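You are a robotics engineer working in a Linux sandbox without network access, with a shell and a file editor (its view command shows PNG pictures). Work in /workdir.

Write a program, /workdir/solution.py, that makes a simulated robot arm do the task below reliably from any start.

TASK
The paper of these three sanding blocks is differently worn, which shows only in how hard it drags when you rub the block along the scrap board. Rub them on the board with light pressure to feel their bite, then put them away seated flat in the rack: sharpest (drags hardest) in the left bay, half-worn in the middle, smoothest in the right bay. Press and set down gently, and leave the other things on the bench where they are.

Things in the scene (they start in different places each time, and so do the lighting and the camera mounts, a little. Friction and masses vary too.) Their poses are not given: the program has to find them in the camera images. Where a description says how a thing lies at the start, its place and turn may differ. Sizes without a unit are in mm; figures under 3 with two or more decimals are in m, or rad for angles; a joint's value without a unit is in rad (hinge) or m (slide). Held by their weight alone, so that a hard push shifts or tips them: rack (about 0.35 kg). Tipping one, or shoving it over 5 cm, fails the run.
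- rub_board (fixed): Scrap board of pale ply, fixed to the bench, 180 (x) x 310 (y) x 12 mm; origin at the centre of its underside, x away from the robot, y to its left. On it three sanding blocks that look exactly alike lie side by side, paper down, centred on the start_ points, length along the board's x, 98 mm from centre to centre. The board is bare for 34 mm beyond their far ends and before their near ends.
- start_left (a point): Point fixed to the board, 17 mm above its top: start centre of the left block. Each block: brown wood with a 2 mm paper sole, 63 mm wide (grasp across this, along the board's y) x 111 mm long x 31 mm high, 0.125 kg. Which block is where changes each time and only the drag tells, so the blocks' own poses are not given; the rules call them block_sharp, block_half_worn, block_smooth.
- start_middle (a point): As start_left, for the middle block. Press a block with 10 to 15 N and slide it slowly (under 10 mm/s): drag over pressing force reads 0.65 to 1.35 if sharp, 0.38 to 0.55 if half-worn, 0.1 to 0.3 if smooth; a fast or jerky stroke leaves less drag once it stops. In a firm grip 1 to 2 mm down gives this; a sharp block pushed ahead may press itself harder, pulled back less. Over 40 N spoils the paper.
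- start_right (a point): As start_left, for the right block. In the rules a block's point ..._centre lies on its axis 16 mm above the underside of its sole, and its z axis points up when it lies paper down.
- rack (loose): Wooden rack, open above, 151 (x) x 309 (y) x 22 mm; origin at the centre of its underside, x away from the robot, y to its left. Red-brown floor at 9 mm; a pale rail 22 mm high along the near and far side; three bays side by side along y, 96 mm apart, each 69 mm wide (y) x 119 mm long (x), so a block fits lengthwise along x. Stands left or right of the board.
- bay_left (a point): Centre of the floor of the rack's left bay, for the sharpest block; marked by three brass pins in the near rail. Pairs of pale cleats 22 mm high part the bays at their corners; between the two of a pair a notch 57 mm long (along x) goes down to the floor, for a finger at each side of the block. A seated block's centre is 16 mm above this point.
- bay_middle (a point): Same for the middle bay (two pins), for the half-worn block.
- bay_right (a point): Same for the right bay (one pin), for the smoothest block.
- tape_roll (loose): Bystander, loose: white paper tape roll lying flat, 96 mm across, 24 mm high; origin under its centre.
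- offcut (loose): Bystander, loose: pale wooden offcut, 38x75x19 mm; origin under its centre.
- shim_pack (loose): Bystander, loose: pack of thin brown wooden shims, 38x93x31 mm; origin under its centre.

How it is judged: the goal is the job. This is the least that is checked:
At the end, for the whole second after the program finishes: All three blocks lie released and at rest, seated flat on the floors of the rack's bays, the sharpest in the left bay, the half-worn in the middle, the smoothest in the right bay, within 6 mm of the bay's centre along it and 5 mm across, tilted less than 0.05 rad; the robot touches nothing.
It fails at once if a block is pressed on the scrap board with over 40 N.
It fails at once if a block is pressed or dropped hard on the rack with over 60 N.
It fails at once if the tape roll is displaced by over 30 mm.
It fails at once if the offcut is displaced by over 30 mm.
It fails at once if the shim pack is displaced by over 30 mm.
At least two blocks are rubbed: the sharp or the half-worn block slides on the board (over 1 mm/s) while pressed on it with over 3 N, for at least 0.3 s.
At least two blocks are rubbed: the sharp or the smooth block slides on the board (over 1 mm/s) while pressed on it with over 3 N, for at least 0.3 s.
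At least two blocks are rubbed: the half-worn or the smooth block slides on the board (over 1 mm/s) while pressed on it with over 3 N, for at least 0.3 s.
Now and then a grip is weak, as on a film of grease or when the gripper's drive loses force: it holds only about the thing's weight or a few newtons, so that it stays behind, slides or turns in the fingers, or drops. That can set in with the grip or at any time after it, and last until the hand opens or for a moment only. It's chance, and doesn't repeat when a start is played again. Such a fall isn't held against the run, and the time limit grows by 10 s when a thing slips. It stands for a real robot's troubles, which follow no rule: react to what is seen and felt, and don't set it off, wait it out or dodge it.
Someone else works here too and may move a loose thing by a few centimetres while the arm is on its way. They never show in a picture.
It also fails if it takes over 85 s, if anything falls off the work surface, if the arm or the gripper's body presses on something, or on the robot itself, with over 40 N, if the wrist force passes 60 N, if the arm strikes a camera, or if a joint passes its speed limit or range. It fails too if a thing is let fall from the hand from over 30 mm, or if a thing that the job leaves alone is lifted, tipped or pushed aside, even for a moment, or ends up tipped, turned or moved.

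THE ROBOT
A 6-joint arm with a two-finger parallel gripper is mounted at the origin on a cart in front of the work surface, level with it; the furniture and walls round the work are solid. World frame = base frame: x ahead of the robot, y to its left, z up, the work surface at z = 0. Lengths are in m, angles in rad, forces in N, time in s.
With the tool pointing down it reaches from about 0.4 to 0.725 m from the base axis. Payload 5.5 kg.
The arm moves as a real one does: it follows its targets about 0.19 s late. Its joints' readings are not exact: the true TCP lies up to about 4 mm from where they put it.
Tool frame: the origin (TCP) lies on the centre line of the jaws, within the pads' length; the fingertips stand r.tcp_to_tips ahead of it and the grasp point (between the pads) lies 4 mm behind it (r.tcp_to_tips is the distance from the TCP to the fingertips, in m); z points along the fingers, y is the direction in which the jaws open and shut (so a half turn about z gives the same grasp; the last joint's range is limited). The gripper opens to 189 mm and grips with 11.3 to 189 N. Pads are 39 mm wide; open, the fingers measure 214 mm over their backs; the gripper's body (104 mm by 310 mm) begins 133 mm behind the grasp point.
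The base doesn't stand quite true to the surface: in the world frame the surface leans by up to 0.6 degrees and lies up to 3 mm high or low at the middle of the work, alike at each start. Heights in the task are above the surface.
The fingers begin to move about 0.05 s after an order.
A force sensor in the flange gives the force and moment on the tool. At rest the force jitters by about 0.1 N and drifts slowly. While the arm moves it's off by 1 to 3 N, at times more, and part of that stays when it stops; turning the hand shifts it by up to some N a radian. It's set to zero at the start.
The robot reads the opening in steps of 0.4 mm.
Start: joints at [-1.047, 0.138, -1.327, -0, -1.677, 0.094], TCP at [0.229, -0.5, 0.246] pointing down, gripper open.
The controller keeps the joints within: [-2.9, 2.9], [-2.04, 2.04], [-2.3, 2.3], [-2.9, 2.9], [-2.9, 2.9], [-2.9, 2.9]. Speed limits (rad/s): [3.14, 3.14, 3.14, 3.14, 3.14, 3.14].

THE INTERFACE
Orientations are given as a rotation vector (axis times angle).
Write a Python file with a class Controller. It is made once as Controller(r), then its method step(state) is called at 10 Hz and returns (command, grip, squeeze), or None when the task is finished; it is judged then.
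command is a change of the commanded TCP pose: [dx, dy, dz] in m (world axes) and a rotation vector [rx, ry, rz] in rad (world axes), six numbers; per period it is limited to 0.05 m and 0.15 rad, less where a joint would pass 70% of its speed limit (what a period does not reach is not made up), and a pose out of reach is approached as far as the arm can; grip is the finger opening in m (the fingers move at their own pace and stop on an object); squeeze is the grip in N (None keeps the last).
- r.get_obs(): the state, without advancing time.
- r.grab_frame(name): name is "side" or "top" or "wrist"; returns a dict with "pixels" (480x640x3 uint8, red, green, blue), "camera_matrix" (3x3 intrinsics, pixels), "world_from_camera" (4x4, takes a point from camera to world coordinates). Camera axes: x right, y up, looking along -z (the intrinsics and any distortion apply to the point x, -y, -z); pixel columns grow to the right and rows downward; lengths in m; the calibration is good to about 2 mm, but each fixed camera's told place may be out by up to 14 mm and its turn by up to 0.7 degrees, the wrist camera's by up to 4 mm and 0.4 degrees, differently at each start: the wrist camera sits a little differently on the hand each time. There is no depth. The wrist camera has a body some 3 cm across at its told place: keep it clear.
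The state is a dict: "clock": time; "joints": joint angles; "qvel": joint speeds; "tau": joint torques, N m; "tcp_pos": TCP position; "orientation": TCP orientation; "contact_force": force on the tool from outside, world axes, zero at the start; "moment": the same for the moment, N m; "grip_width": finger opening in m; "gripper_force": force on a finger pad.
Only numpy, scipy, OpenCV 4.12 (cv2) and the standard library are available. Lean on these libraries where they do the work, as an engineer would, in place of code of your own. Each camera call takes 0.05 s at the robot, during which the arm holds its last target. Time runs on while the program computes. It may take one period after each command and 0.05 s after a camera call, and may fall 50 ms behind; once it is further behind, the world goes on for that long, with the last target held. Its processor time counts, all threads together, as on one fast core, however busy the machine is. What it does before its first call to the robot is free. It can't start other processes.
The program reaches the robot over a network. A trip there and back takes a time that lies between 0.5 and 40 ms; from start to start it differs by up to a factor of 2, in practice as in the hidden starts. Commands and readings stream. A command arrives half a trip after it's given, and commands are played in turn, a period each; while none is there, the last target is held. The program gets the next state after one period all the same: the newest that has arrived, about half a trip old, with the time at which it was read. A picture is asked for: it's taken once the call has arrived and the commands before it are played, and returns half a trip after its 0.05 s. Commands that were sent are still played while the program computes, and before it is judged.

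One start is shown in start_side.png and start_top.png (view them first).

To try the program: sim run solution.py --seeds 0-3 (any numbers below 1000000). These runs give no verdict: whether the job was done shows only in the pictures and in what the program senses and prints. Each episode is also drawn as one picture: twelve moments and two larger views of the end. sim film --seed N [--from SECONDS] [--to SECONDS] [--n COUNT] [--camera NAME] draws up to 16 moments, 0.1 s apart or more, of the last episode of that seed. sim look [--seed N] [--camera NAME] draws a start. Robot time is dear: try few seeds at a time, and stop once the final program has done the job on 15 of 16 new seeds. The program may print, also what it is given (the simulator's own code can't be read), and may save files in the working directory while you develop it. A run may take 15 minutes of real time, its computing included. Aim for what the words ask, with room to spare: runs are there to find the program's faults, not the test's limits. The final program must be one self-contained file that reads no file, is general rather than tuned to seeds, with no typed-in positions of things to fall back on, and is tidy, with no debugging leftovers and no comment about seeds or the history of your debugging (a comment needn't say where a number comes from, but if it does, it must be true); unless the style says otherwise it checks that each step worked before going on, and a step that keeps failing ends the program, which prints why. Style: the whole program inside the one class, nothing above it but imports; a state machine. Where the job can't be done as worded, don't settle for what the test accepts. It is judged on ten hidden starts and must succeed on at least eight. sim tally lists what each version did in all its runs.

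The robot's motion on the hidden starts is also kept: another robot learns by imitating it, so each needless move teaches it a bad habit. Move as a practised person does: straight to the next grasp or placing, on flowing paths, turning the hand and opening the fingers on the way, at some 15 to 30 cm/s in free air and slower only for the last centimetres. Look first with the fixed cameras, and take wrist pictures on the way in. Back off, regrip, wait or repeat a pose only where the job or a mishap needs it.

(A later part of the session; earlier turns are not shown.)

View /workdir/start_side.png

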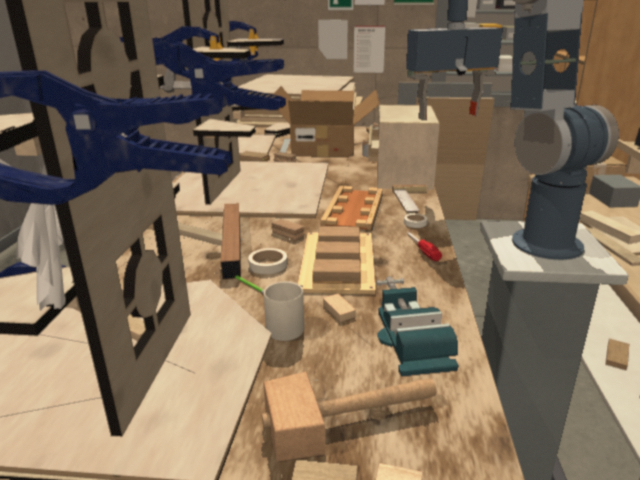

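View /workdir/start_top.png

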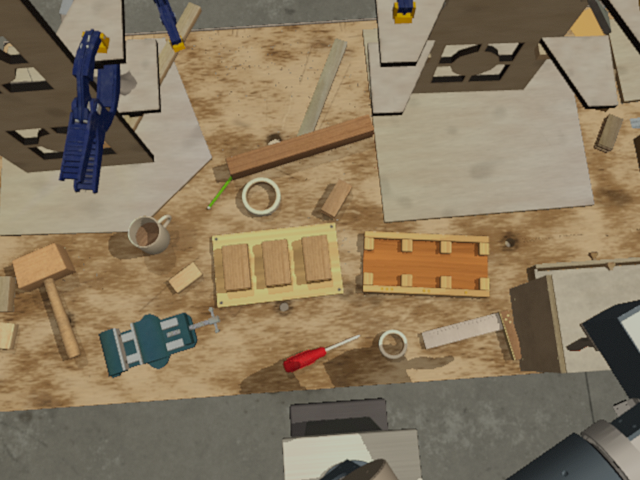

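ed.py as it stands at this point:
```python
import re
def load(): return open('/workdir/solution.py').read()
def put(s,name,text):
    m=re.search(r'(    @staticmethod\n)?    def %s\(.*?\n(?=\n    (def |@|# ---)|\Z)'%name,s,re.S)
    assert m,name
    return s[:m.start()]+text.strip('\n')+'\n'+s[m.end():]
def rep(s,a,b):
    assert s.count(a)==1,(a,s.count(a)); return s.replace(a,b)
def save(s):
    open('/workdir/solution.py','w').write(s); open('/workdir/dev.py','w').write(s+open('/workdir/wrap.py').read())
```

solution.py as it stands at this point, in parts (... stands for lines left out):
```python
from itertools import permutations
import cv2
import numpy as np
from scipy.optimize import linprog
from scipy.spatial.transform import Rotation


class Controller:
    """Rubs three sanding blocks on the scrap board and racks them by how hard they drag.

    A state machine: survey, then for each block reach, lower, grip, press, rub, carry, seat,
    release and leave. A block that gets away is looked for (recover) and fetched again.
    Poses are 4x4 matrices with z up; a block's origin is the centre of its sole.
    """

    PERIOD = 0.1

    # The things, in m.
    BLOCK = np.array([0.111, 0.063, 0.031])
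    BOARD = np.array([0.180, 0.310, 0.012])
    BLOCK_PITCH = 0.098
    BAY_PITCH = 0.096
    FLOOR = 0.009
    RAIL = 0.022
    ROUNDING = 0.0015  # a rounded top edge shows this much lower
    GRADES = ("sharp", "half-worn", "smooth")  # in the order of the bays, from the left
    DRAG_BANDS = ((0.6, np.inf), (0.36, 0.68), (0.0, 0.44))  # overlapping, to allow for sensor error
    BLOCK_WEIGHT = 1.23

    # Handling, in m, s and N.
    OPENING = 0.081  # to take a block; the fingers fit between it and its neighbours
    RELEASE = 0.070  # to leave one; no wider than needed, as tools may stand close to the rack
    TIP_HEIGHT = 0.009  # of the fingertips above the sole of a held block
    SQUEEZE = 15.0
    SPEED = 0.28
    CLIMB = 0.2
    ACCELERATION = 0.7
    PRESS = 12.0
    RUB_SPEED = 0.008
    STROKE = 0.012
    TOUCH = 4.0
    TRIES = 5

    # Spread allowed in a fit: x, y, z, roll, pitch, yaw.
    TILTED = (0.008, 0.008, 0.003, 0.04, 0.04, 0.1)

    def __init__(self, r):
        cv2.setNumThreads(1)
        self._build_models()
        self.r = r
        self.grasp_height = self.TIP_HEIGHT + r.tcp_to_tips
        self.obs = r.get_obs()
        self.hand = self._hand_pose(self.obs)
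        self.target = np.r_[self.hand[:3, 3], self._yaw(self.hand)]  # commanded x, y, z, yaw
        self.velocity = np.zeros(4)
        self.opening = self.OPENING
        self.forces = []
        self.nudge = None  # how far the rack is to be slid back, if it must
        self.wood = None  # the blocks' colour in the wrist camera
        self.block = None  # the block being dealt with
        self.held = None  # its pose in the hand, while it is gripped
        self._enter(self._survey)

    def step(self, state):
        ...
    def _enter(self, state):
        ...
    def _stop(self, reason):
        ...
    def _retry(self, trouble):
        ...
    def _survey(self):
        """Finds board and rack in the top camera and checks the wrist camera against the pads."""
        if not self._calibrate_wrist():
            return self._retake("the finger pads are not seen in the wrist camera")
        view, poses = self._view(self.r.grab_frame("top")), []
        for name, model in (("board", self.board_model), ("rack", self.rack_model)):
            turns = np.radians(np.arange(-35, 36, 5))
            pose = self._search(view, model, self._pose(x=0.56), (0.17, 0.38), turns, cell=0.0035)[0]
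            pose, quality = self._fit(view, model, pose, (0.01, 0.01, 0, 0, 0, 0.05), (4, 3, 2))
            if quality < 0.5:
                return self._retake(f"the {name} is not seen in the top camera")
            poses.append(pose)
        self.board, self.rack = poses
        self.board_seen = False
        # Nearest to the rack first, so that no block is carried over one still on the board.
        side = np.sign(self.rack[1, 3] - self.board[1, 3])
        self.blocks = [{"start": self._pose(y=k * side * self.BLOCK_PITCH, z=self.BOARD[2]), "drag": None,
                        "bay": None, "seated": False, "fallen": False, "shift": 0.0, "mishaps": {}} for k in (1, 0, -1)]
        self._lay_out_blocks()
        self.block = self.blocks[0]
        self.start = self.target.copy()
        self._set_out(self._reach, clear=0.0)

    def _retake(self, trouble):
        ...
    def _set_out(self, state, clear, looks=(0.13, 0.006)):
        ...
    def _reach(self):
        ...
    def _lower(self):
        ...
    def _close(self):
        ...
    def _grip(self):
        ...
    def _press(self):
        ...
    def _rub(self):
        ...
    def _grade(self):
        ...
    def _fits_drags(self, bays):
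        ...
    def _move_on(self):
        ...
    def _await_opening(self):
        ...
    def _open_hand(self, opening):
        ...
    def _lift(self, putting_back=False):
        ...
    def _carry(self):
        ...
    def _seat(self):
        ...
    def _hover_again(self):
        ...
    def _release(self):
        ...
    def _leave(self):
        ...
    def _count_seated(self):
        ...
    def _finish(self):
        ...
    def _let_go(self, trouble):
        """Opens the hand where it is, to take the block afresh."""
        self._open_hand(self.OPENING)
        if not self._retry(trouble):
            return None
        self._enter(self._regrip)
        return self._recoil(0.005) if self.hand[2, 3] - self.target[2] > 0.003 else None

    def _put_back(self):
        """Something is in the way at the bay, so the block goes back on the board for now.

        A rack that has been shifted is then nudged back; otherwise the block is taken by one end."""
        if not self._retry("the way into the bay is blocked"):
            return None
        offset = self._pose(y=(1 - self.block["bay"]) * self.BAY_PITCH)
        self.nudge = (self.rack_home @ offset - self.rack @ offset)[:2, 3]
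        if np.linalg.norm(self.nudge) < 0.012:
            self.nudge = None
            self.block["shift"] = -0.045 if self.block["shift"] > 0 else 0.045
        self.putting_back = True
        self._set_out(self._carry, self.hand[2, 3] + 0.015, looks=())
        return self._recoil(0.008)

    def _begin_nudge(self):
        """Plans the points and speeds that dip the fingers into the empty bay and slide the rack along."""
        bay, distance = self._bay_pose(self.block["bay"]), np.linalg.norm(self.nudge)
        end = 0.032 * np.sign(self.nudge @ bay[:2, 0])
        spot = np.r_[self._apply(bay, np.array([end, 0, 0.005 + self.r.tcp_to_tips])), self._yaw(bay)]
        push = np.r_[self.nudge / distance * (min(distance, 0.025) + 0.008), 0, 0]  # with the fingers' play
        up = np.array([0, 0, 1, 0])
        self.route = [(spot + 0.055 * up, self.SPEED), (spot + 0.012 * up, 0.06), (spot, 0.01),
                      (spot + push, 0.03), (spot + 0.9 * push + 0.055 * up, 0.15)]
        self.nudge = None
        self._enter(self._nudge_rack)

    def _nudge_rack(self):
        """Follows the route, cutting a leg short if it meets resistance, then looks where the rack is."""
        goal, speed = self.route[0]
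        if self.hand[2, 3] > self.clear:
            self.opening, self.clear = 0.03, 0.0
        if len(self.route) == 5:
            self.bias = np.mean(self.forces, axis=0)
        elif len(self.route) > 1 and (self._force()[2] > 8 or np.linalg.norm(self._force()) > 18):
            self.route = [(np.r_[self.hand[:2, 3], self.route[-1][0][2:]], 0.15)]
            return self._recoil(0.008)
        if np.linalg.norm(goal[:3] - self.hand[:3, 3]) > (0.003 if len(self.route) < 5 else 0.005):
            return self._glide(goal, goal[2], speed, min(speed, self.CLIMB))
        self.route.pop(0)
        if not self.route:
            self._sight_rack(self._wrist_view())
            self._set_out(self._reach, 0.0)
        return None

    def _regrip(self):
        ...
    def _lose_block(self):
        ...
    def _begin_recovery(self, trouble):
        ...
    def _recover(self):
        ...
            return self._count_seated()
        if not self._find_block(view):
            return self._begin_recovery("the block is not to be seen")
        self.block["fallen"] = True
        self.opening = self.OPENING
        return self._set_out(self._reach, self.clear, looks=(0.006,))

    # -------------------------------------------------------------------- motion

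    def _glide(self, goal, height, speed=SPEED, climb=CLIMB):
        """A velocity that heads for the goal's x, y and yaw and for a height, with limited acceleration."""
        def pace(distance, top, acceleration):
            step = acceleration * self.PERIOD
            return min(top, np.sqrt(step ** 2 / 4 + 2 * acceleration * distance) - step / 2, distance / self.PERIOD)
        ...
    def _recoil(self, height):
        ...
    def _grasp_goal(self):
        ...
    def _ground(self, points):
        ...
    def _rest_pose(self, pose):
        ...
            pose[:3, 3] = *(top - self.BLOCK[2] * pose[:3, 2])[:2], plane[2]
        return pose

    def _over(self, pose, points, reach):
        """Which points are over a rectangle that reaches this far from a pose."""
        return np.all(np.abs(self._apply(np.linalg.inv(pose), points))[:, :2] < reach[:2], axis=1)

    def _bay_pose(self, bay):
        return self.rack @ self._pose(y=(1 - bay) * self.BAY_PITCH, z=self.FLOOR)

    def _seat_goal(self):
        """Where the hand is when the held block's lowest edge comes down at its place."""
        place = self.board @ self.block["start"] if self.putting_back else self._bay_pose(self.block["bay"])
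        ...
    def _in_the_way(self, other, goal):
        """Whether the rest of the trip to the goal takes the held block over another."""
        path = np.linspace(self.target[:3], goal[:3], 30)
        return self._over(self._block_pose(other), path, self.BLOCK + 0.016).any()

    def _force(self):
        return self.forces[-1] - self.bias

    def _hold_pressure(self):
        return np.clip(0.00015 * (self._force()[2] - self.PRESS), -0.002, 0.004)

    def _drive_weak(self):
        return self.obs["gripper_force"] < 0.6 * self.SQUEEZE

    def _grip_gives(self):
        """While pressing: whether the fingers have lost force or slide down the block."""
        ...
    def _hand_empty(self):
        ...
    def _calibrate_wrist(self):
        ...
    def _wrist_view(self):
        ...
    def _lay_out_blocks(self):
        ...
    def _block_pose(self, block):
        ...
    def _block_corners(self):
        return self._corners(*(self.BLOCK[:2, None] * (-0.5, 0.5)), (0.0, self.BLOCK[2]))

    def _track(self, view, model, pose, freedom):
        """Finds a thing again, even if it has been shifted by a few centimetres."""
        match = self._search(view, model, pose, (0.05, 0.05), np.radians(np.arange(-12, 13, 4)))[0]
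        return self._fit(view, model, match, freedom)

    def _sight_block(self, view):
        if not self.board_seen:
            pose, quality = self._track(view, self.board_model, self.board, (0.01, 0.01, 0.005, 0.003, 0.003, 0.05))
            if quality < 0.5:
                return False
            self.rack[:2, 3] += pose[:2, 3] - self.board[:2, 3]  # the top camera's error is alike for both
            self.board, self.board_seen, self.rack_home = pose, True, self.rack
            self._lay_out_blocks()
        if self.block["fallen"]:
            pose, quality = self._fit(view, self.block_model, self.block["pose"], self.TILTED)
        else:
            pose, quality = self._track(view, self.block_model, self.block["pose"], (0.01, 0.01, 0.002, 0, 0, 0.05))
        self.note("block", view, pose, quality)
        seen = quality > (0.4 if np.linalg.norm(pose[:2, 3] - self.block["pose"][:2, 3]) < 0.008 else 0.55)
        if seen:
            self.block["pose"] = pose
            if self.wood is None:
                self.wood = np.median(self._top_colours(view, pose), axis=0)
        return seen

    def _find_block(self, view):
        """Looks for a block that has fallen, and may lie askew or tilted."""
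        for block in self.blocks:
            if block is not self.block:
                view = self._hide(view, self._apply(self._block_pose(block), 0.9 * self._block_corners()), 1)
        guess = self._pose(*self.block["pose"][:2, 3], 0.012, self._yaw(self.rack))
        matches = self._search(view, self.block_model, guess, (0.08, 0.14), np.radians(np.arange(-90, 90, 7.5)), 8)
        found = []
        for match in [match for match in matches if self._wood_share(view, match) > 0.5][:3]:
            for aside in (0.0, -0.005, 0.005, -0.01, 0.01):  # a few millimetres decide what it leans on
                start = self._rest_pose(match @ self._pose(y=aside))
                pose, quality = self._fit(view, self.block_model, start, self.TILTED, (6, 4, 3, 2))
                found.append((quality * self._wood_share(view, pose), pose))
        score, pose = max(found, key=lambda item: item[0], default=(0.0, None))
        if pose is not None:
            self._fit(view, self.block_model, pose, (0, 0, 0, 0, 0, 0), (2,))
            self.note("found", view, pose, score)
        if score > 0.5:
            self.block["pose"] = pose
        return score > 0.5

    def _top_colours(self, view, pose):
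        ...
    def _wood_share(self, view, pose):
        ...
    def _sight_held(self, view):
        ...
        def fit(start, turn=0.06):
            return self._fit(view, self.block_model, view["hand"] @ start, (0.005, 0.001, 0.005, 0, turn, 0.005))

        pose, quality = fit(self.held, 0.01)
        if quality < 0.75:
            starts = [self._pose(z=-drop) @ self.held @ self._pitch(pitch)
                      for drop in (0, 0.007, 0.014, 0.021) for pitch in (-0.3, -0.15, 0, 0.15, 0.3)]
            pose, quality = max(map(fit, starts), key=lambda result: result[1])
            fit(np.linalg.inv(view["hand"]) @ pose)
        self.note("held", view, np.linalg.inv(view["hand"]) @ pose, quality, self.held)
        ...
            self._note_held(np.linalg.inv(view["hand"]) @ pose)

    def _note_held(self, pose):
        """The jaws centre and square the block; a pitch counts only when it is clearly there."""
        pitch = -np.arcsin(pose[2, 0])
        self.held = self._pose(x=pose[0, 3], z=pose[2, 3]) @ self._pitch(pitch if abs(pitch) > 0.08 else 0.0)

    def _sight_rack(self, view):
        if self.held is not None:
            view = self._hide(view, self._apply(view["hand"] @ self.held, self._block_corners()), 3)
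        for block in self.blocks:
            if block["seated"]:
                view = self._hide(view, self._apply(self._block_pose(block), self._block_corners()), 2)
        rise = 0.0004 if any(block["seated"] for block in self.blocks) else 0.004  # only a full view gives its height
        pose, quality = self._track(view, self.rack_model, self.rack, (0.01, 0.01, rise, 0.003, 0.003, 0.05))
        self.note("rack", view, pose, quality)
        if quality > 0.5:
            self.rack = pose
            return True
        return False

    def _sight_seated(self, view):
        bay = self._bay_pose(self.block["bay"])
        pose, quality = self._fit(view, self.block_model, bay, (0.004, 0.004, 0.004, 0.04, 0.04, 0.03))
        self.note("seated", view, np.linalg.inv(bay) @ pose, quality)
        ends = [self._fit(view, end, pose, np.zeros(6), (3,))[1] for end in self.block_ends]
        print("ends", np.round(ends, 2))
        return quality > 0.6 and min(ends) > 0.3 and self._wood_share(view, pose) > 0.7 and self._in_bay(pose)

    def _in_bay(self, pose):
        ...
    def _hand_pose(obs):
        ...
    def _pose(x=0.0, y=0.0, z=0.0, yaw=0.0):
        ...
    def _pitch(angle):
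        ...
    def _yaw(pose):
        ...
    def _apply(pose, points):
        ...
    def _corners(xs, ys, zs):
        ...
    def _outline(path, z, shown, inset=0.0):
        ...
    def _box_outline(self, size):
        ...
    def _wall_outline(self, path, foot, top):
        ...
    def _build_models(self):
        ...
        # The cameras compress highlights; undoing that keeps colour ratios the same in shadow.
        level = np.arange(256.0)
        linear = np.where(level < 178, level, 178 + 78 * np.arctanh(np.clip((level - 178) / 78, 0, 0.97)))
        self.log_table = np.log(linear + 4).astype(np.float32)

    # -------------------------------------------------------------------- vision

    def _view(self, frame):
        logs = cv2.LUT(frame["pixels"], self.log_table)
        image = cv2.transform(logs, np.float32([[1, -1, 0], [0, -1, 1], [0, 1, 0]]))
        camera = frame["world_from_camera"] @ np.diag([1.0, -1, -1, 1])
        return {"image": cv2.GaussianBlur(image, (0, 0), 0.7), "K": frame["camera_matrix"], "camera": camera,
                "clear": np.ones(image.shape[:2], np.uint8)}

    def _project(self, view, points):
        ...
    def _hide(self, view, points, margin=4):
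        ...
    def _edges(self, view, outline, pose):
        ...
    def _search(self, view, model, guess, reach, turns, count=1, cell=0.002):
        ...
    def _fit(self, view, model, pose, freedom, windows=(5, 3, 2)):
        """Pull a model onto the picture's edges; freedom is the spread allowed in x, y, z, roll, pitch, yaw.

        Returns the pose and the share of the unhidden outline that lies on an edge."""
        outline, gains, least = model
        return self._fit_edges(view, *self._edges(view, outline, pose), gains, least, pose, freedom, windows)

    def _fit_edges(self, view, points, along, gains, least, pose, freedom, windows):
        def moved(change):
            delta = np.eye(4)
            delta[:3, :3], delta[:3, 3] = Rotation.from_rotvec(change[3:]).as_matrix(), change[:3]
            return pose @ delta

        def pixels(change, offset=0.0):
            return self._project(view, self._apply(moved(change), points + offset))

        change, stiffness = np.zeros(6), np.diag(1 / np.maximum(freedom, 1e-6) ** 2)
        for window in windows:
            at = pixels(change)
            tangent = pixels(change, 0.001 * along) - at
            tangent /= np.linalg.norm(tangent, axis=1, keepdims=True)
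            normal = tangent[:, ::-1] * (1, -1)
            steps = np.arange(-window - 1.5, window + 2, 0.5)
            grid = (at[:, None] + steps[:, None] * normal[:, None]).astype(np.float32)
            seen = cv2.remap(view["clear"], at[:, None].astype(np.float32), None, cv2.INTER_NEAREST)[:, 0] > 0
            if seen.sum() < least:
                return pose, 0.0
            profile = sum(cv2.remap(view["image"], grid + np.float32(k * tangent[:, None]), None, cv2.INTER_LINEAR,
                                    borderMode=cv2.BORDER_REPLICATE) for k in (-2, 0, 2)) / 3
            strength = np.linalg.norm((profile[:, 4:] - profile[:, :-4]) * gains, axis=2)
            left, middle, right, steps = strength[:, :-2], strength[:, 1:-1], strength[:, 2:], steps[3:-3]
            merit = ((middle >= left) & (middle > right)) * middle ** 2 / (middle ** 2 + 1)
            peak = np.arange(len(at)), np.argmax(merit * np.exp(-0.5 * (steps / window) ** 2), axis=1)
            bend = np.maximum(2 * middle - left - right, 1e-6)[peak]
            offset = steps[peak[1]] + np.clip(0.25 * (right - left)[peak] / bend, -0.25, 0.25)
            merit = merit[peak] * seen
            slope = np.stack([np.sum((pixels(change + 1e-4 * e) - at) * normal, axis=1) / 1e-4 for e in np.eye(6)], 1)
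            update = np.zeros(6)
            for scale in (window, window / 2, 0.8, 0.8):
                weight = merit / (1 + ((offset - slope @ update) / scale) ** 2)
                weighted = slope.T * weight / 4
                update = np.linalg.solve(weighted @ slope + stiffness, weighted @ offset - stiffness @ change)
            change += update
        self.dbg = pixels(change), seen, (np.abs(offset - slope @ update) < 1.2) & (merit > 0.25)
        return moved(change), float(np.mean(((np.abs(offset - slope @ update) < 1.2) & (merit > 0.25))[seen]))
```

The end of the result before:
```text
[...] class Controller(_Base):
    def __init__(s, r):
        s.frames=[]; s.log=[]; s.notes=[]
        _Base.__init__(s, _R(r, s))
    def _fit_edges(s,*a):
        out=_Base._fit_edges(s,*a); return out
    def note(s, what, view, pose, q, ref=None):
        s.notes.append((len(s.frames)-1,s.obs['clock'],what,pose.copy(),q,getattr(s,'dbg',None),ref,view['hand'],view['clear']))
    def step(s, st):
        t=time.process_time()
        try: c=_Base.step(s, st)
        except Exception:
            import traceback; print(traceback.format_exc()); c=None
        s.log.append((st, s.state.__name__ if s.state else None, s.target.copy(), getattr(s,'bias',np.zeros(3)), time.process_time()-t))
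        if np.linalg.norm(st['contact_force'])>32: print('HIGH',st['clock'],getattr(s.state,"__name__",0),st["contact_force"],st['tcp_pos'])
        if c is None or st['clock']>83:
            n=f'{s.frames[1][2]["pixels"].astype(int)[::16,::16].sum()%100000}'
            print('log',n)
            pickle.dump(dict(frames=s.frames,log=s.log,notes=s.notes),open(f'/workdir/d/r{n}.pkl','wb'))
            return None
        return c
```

```bash
cd /workdir && cat > e.py <<'EOF'
from ed import *
s=load()
s=put(s,'_put_back','''
    def _put_back(self):
        """Something is in the way at the bay, so the block goes back on the board for now.

        If the block itself met it and the rack has been shifted, the rack is then nudged back.
        Otherwise the block is taken by one end, so that the fingers come down elsewhere."""
        if not self._retry("the way into the bay is blocked"):
            return None
        offset = self._pose(y=(1 - self.block["bay"]) * self.BAY_PITCH)
        self.nudge = (self.rack_home @ offset - self.rack @ offset)[:2, 3]
        finger_met_it = self.obs["gripper_force"] > 1.2 * self.SQUEEZE
        if np.linalg.norm(self.nudge) < 0.012 or (finger_met_it and not self.block["shift"]):
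            self.nudge = None
            self.block["shift"] = -0.045 if self.block["shift"] > 0 else 0.045
        self.putting_back = True
        self._set_out(self._carry, self.hand[2, 3] + 0.015, looks=())
        return self._recoil(0.008)
''')
s=rep(s,"np.array([end, 0, 0.005 + self.r.tcp_to_tips])","np.array([end, 0, 0.007 + self.r.tcp_to_tips])")
save(s)
EOF
python e.py; sim run dev.py --seeds 20,27 2>&1 | grep -v drawn || true
```

```text
seed 20: ran (47.22 s, 0.09 s of it while the program computed)
  peaks (forces smoothed over 0.04 s; joint_speed as a share of its limit): {'wrist_N': 22.61, 'joint_speed': 0.19}; upsets: ['rack was moved 26 mm at 2.6 s']
  printed:
    7.3 s: drag 0.80.
    10.1 s: the way into the bay is blocked; trying again.
    touch -1.2
    touch -3.6
    ends [0.   0.92]
    21.5 s: the block is not seated; trying again.
    ends [1.   0.58]
    22.5 s: the sharp block is in its bay.
    29.4 s: drag 0.47.
    touch 0.5
    ends [1. 1.]
    33.9 s: the half-worn block is in its bay.
    40.8 s: drag 0.28.
    touch -0.5
    ends [1. 1.]
    45.4 s: the smooth block is in its bay.
    All three blocks are in their bays.
    log 13074
seed 27: ran (57.93 s, 0.1 s of it while the program computed)
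  peaks (forces smoothed over 0.04 s; joint_speed as a share of its limit): {'wrist_N': 19.3, 'joint_speed': 0.18}; upsets: ['rack was moved 32 mm at 2.8 s']
  printed:
    7.5 s: drag 0.32.
    touch -2.7
    ends [0.5 1. ]
    11.8 s: the smooth block is in its bay.
    18.1 s: drag 0.43.
    touch -2.2
    ends [0.92 1.  ]
    23.2 s: the half-worn block is in its bay.
    27.6 s: the grip gave way; trying again.
    31.9 s: drag 0.74.
    35.4 s: the way into the bay is blocked; trying again.
    touch 3.1
    touch -0.9
    ends [1. 1.]
    56.1 s: the sharp block is in its bay.
    All three blocks are in their bays.
    log 98216
2 run
```

```bash
cd /workdir && ls -t pics | head -4
```

```text
film_71_27.png
film_71_20.png
film_69_20.png
film_68_27.png
```

View /workdir/pics/film_71_20.png

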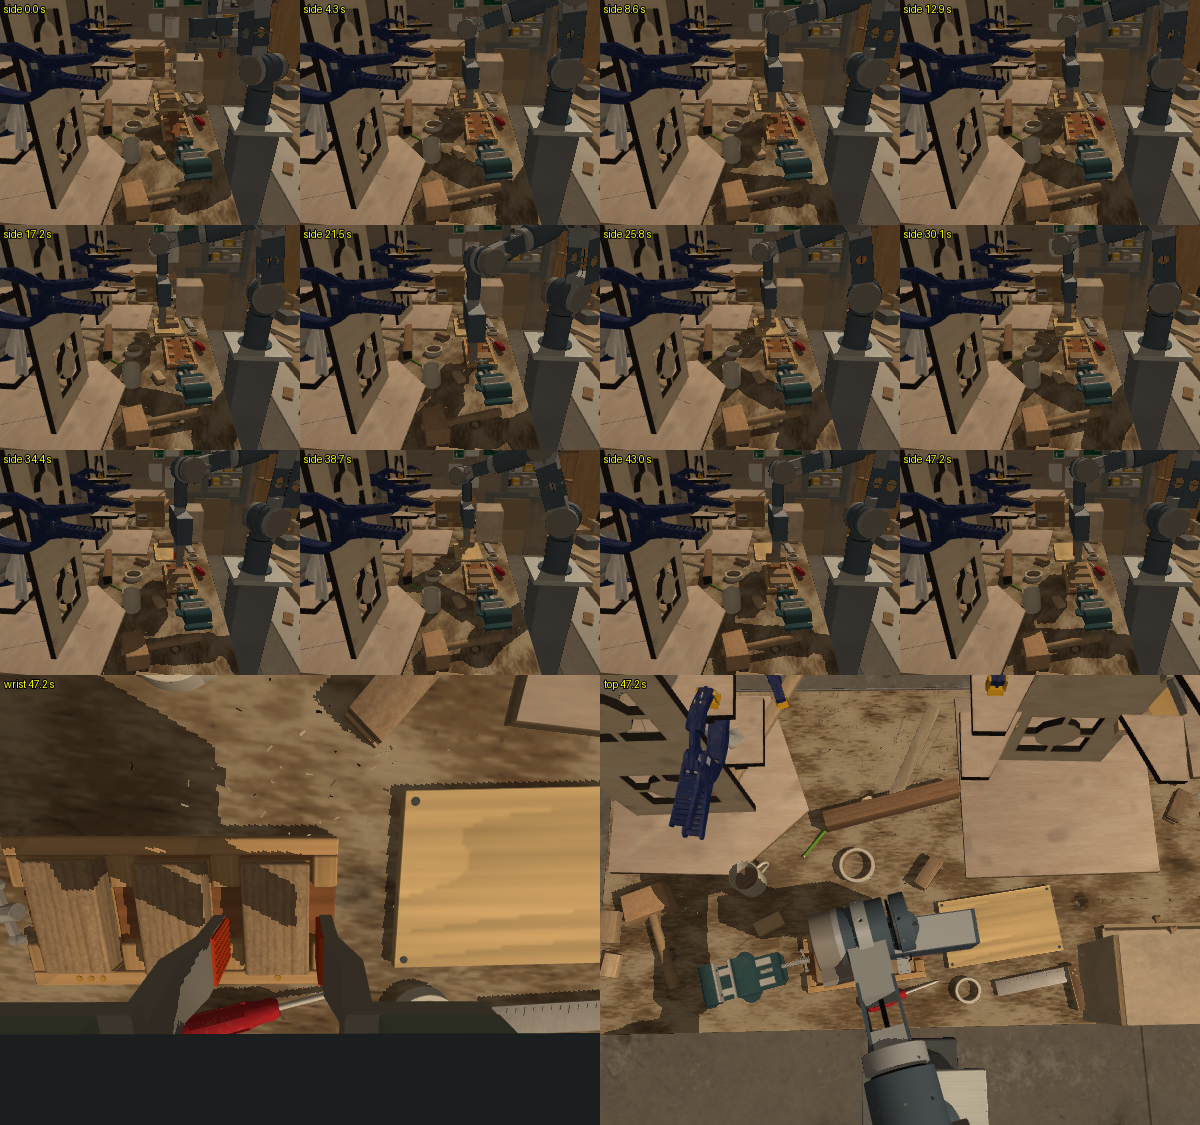

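```bash
cd /workdir && cp solution.py pre_tidy.py && cat > e.py <<'EOF'
from ed import *
import re
s=load()
s=re.sub(r'\n +self\.note\("(block|held|rack|seated)".*','',s)
s=rep(s,'''        if pose is not None:
            self._fit(view, self.block_model, pose, (0, 0, 0, 0, 0, 0), (2,))
            self.note("found", view, pose, score)
''','')
s=rep(s,'''            fit(np.linalg.inv(view["hand"]) @ pose)\n''','')
s=re.sub(r'\n +self\.dbg = .*','',s)
s=re.sub(r'\n +print\("(touch|ends).*','',s)
s=rep(s,"        self.grasp_height = self.TIP_HEIGHT + r.tcp_to_tips\n","")
s=rep(s,'''    release and leave. A block that gets away is looked for (recover) and fetched again.
''','''    release and leave. A grip that gives way is renewed (regrip), a block that gets away is
    looked for (recover), and one whose bay is obstructed goes back on the board for another try.
''')
s=rep(s,'''    SQUEEZE = 15.0
''','''    SQUEEZE = 15.0  # light, so that the fingers slide on a block rather than force it down
''')
s=rep(s,'''    TOUCH = 4.0
''','''    TOUCH = 4.0  # upward force that tells that a block is down
''')
s=rep(s,'''        self.forces = []
        self.nudge = None  # how far the rack is to be slid back, if it must
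        self.wood = None  # the blocks' colour in the wrist camera
        self.block = None  # the block being dealt with
        self.held = None  # its pose in the hand, while it is gripped
''','''        self.start = self.target.copy()
        self.forces, self.bias = [], np.zeros(3)  # the latest force readings, and their offset
        self.clear, self.looks = 0.0, []  # of the present trip, see _set_out
        self.mount = self.told_mount = None  # the wrist camera's pose on the hand: measured, and as told
        self.wood = None  # the blocks' colour in the wrist camera
        self.board = self.rack = None
        self.board_seen = self.rack_seen = False  # by the wrist camera; the rack anew on each trip
        self.rack_home = None  # where the rack stood at the start
        self.nudge, self.route = None, []  # how far the rack is to be slid back there, and the way
        self.blocks, self.block = [], None  # all of them, and the one being dealt with
        self.held = None  # its pose in the hand, while it is gripped
        self.grip_level = None  # the hand's height when it took hold
        self.readings = {}  # drag over pressing force, for each direction of the stroke
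        self.putting_back = False
''')
s=rep(s,"        self.board, self.rack = poses\n        self.board_seen = False\n","        self.board, self.rack = poses\n")
s=rep(s,"        self.start = self.target.copy()\n        self._set_out(self._reach, clear=0.0)","        self._set_out(self._reach, clear=0.0)")
s=rep(s,'''        self.blocks = [{"start": self._pose(y=k * side * self.BLOCK_PITCH, z=self.BOARD[2]), "drag": None,
                        "bay": None, "seated": False, "fallen": False, "shift": 0.0, "mishaps": {}} for k in (1, 0, -1)]
''','''        # A block's start is its place on the board; shift is how far from its middle it is to be gripped.
        self.blocks = [{"start": self._pose(y=k * side * self.BLOCK_PITCH, z=self.BOARD[2]), "shift": 0.0,
                        "drag": None, "bay": None, "seated": False, "fallen": False, "mishaps": {}}
                       for k in (1, 0, -1)]
''')
s=rep(s,'''        return moved(change), float(np.mean(((np.abs(offset - slope @ update) < 1.2) & (merit > 0.25))[seen]))''',
'''        on_edge = (np.abs(offset - slope @ update) < 1.2) & (merit > 0.25)
        return moved(change), float(np.mean(on_edge[seen]))''')
s=rep(s,'''    def _fit_edges(self, view, points, along, gains, least, pose, freedom, windows):
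''','''    def _fit_edges(self, view, points, along, gains, least, pose, freedom, windows):
        """Seeks an edge across each point, within shrinking windows of pixels, and solves robustly for the pose."""
''')
s=rep(s,'"""Pull a model','"""Pulls a model')
s=rep(s,'''        self.nudge = None
        self._enter(self._nudge_rack)''','''        self.nudge = None
        self._enter(self._nudge_rack)''')
s=rep(s,'''        if len(self.route) == 5:
''','''        first, last = len(self.route) == 5, len(self.route) == 1
        if first:
''')
s=rep(s,"elif len(self.route) > 1 and (self._force()","elif not last and (self._force()")
s=rep(s,"(0.003 if len(self.route) < 5 else 0.005)","(0.005 if first else 0.003)")
s=rep(s,'''    def _sight_block(self, view):
''','''    def _sight_block(self, view):
        """Updates the present block's pose, and the first time the board's too. Tells if it was seen."""
''')
s=rep(s,'''    def _sight_rack(self, view):
''','''    def _sight_rack(self, view):
        """Updates the rack's pose. Tells if it was seen."""
''')
s=rep(s,'''    def _sight_seated(self, view):
''','''    def _sight_seated(self, view):
        """Whether the block is seen flat in its bay, with both of its ends where they belong."""
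''')
s=rep(s,'''    def _view(self, frame):
''','''    def _view(self, frame):
        """A picture as log colour ratios and brightness, with its camera and a mask of the usable pixels."""
''')
s=rep(s,'''    def _hold_pressure(self):
''','''    def _hold_pressure(self):
        """The vertical speed that steers the pressing force towards PRESS."""
''')
s=rep(s,"    # -------------------------------------------------------------------- motion","    # ---------------------------------------------------------- motion and touch")
# keep the scene bookkeeping together, ahead of the picture code
blk=re.search(r'    def _lay_out_blocks.*?(?=    def _track)',s,re.S).group(0)
s=s.replace(blk,'')
s=rep(s,"    def _bay_pose(self, bay):",blk+"    def _bay_pose(self, bay):")
open('solution.py','w').write(s)
EOF
python e.py; grep -n "note(\|dbg\|print(\|seed" solution.py; awk 'length>120{print FILENAME": "FNR" "length}' solution.py; python -m pyflakes solution.py 2>&1 | head; python - <<'EOF'
import re
s=open('/workdir/solution.py').read()
for n in re.findall(r'def (_\w+)',s)+re.findall(r'^    ([A-Z_]+) =',s,re.M):
    if len(re.findall(r'\b'+n+r'\b',s))<2: print('unused',n)
EOF
sim run solution.py --seeds 100-103 | grep -v drawn
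```

```text
91:        print(reason)
100:        print(f"{self.obs['clock']:.1f} s: {trouble}; trying again.")
229:        print(f"{self.obs['clock']:.1f} s: drag {self.block['drag']:.2f}.")
347:        print(f"{self.obs['clock']:.1f} s: the {self.GRADES[self.block['bay']]} block is in its bay.")
unused __init__
seed 100: ran (48.09 s, 0.07 s of it while the program computed)
  peaks (forces smoothed over 0.04 s; joint_speed as a share of its limit): {'wrist_N': 30.5, 'joint_speed': 0.2}
  printed:
    7.4 s: drag 0.81.
    9.8 s: the way into the bay is blocked; trying again.
    18.6 s: the way into the bay is blocked; trying again.
    27.9 s: the way into the bay is blocked; trying again.
    37.4 s: the way into the bay is blocked; trying again.
    Giving up: the way into the bay is blocked, 5 times.
seed 101: ran (50.0 s, 0.3 s of it while the program computed)
  peaks (forces smoothed over 0.04 s; joint_speed as a share of its limit): {'wrist_N': 20.75, 'joint_speed': 0.18}
  printed:
    7.4 s: drag 0.28.
    11.7 s: the smooth block is in its bay.
    17.8 s: drag 0.66.
    23.9 s: drag 0.45.
    31.5 s: the block is not seated; trying again.
    39.7 s: the half-worn block is in its bay.
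    48.2 s: the sharp block is in its bay.
    All three blocks are in their bays.
seed 102: ran (38.28 s, 0.11 s of it while the program computed)
  peaks (forces smoothed over 0.04 s; joint_speed as a share of its limit): {'wrist_N': 21.5, 'joint_speed': 0.2}; upsets: ['rack was moved 26 mm at 2.1 s']
  printed:
    7.8 s: drag 0.33.
    12.5 s: the smooth block is in its bay.
    19.4 s: drag 0.82.
    23.5 s: the sharp block is in its bay.
    27.0 s: the fingers did not get a firm hold; trying again.
    31.4 s: drag 0.57.
    36.5 s: the half-worn block is in its bay.
    All three blocks are in their bays.
seed 103: ran (57.63 s, 0.11 s of it while the program computed)
  peaks (forces smoothed over 0.04 s; joint_speed as a share of its limit): {'wrist_N': 26.05, 'joint_speed': 0.18}; upsets: ['rack was moved 18 mm at 8.0 s']
  printed:
    7.4 s: drag 0.55.
    11.5 s: the half-worn block is in its bay.
    18.0 s: drag 0.29.
    22.3 s: the smooth block is in its bay.
    26.1 s: the grip gave way; trying again.
    31.1 s: drag 0.78.
    34.6 s: the way into the bay is blocked; trying again.
    55.8 s: the sharp block is in its bay.
    All three blocks are in their bays.
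4 run
```

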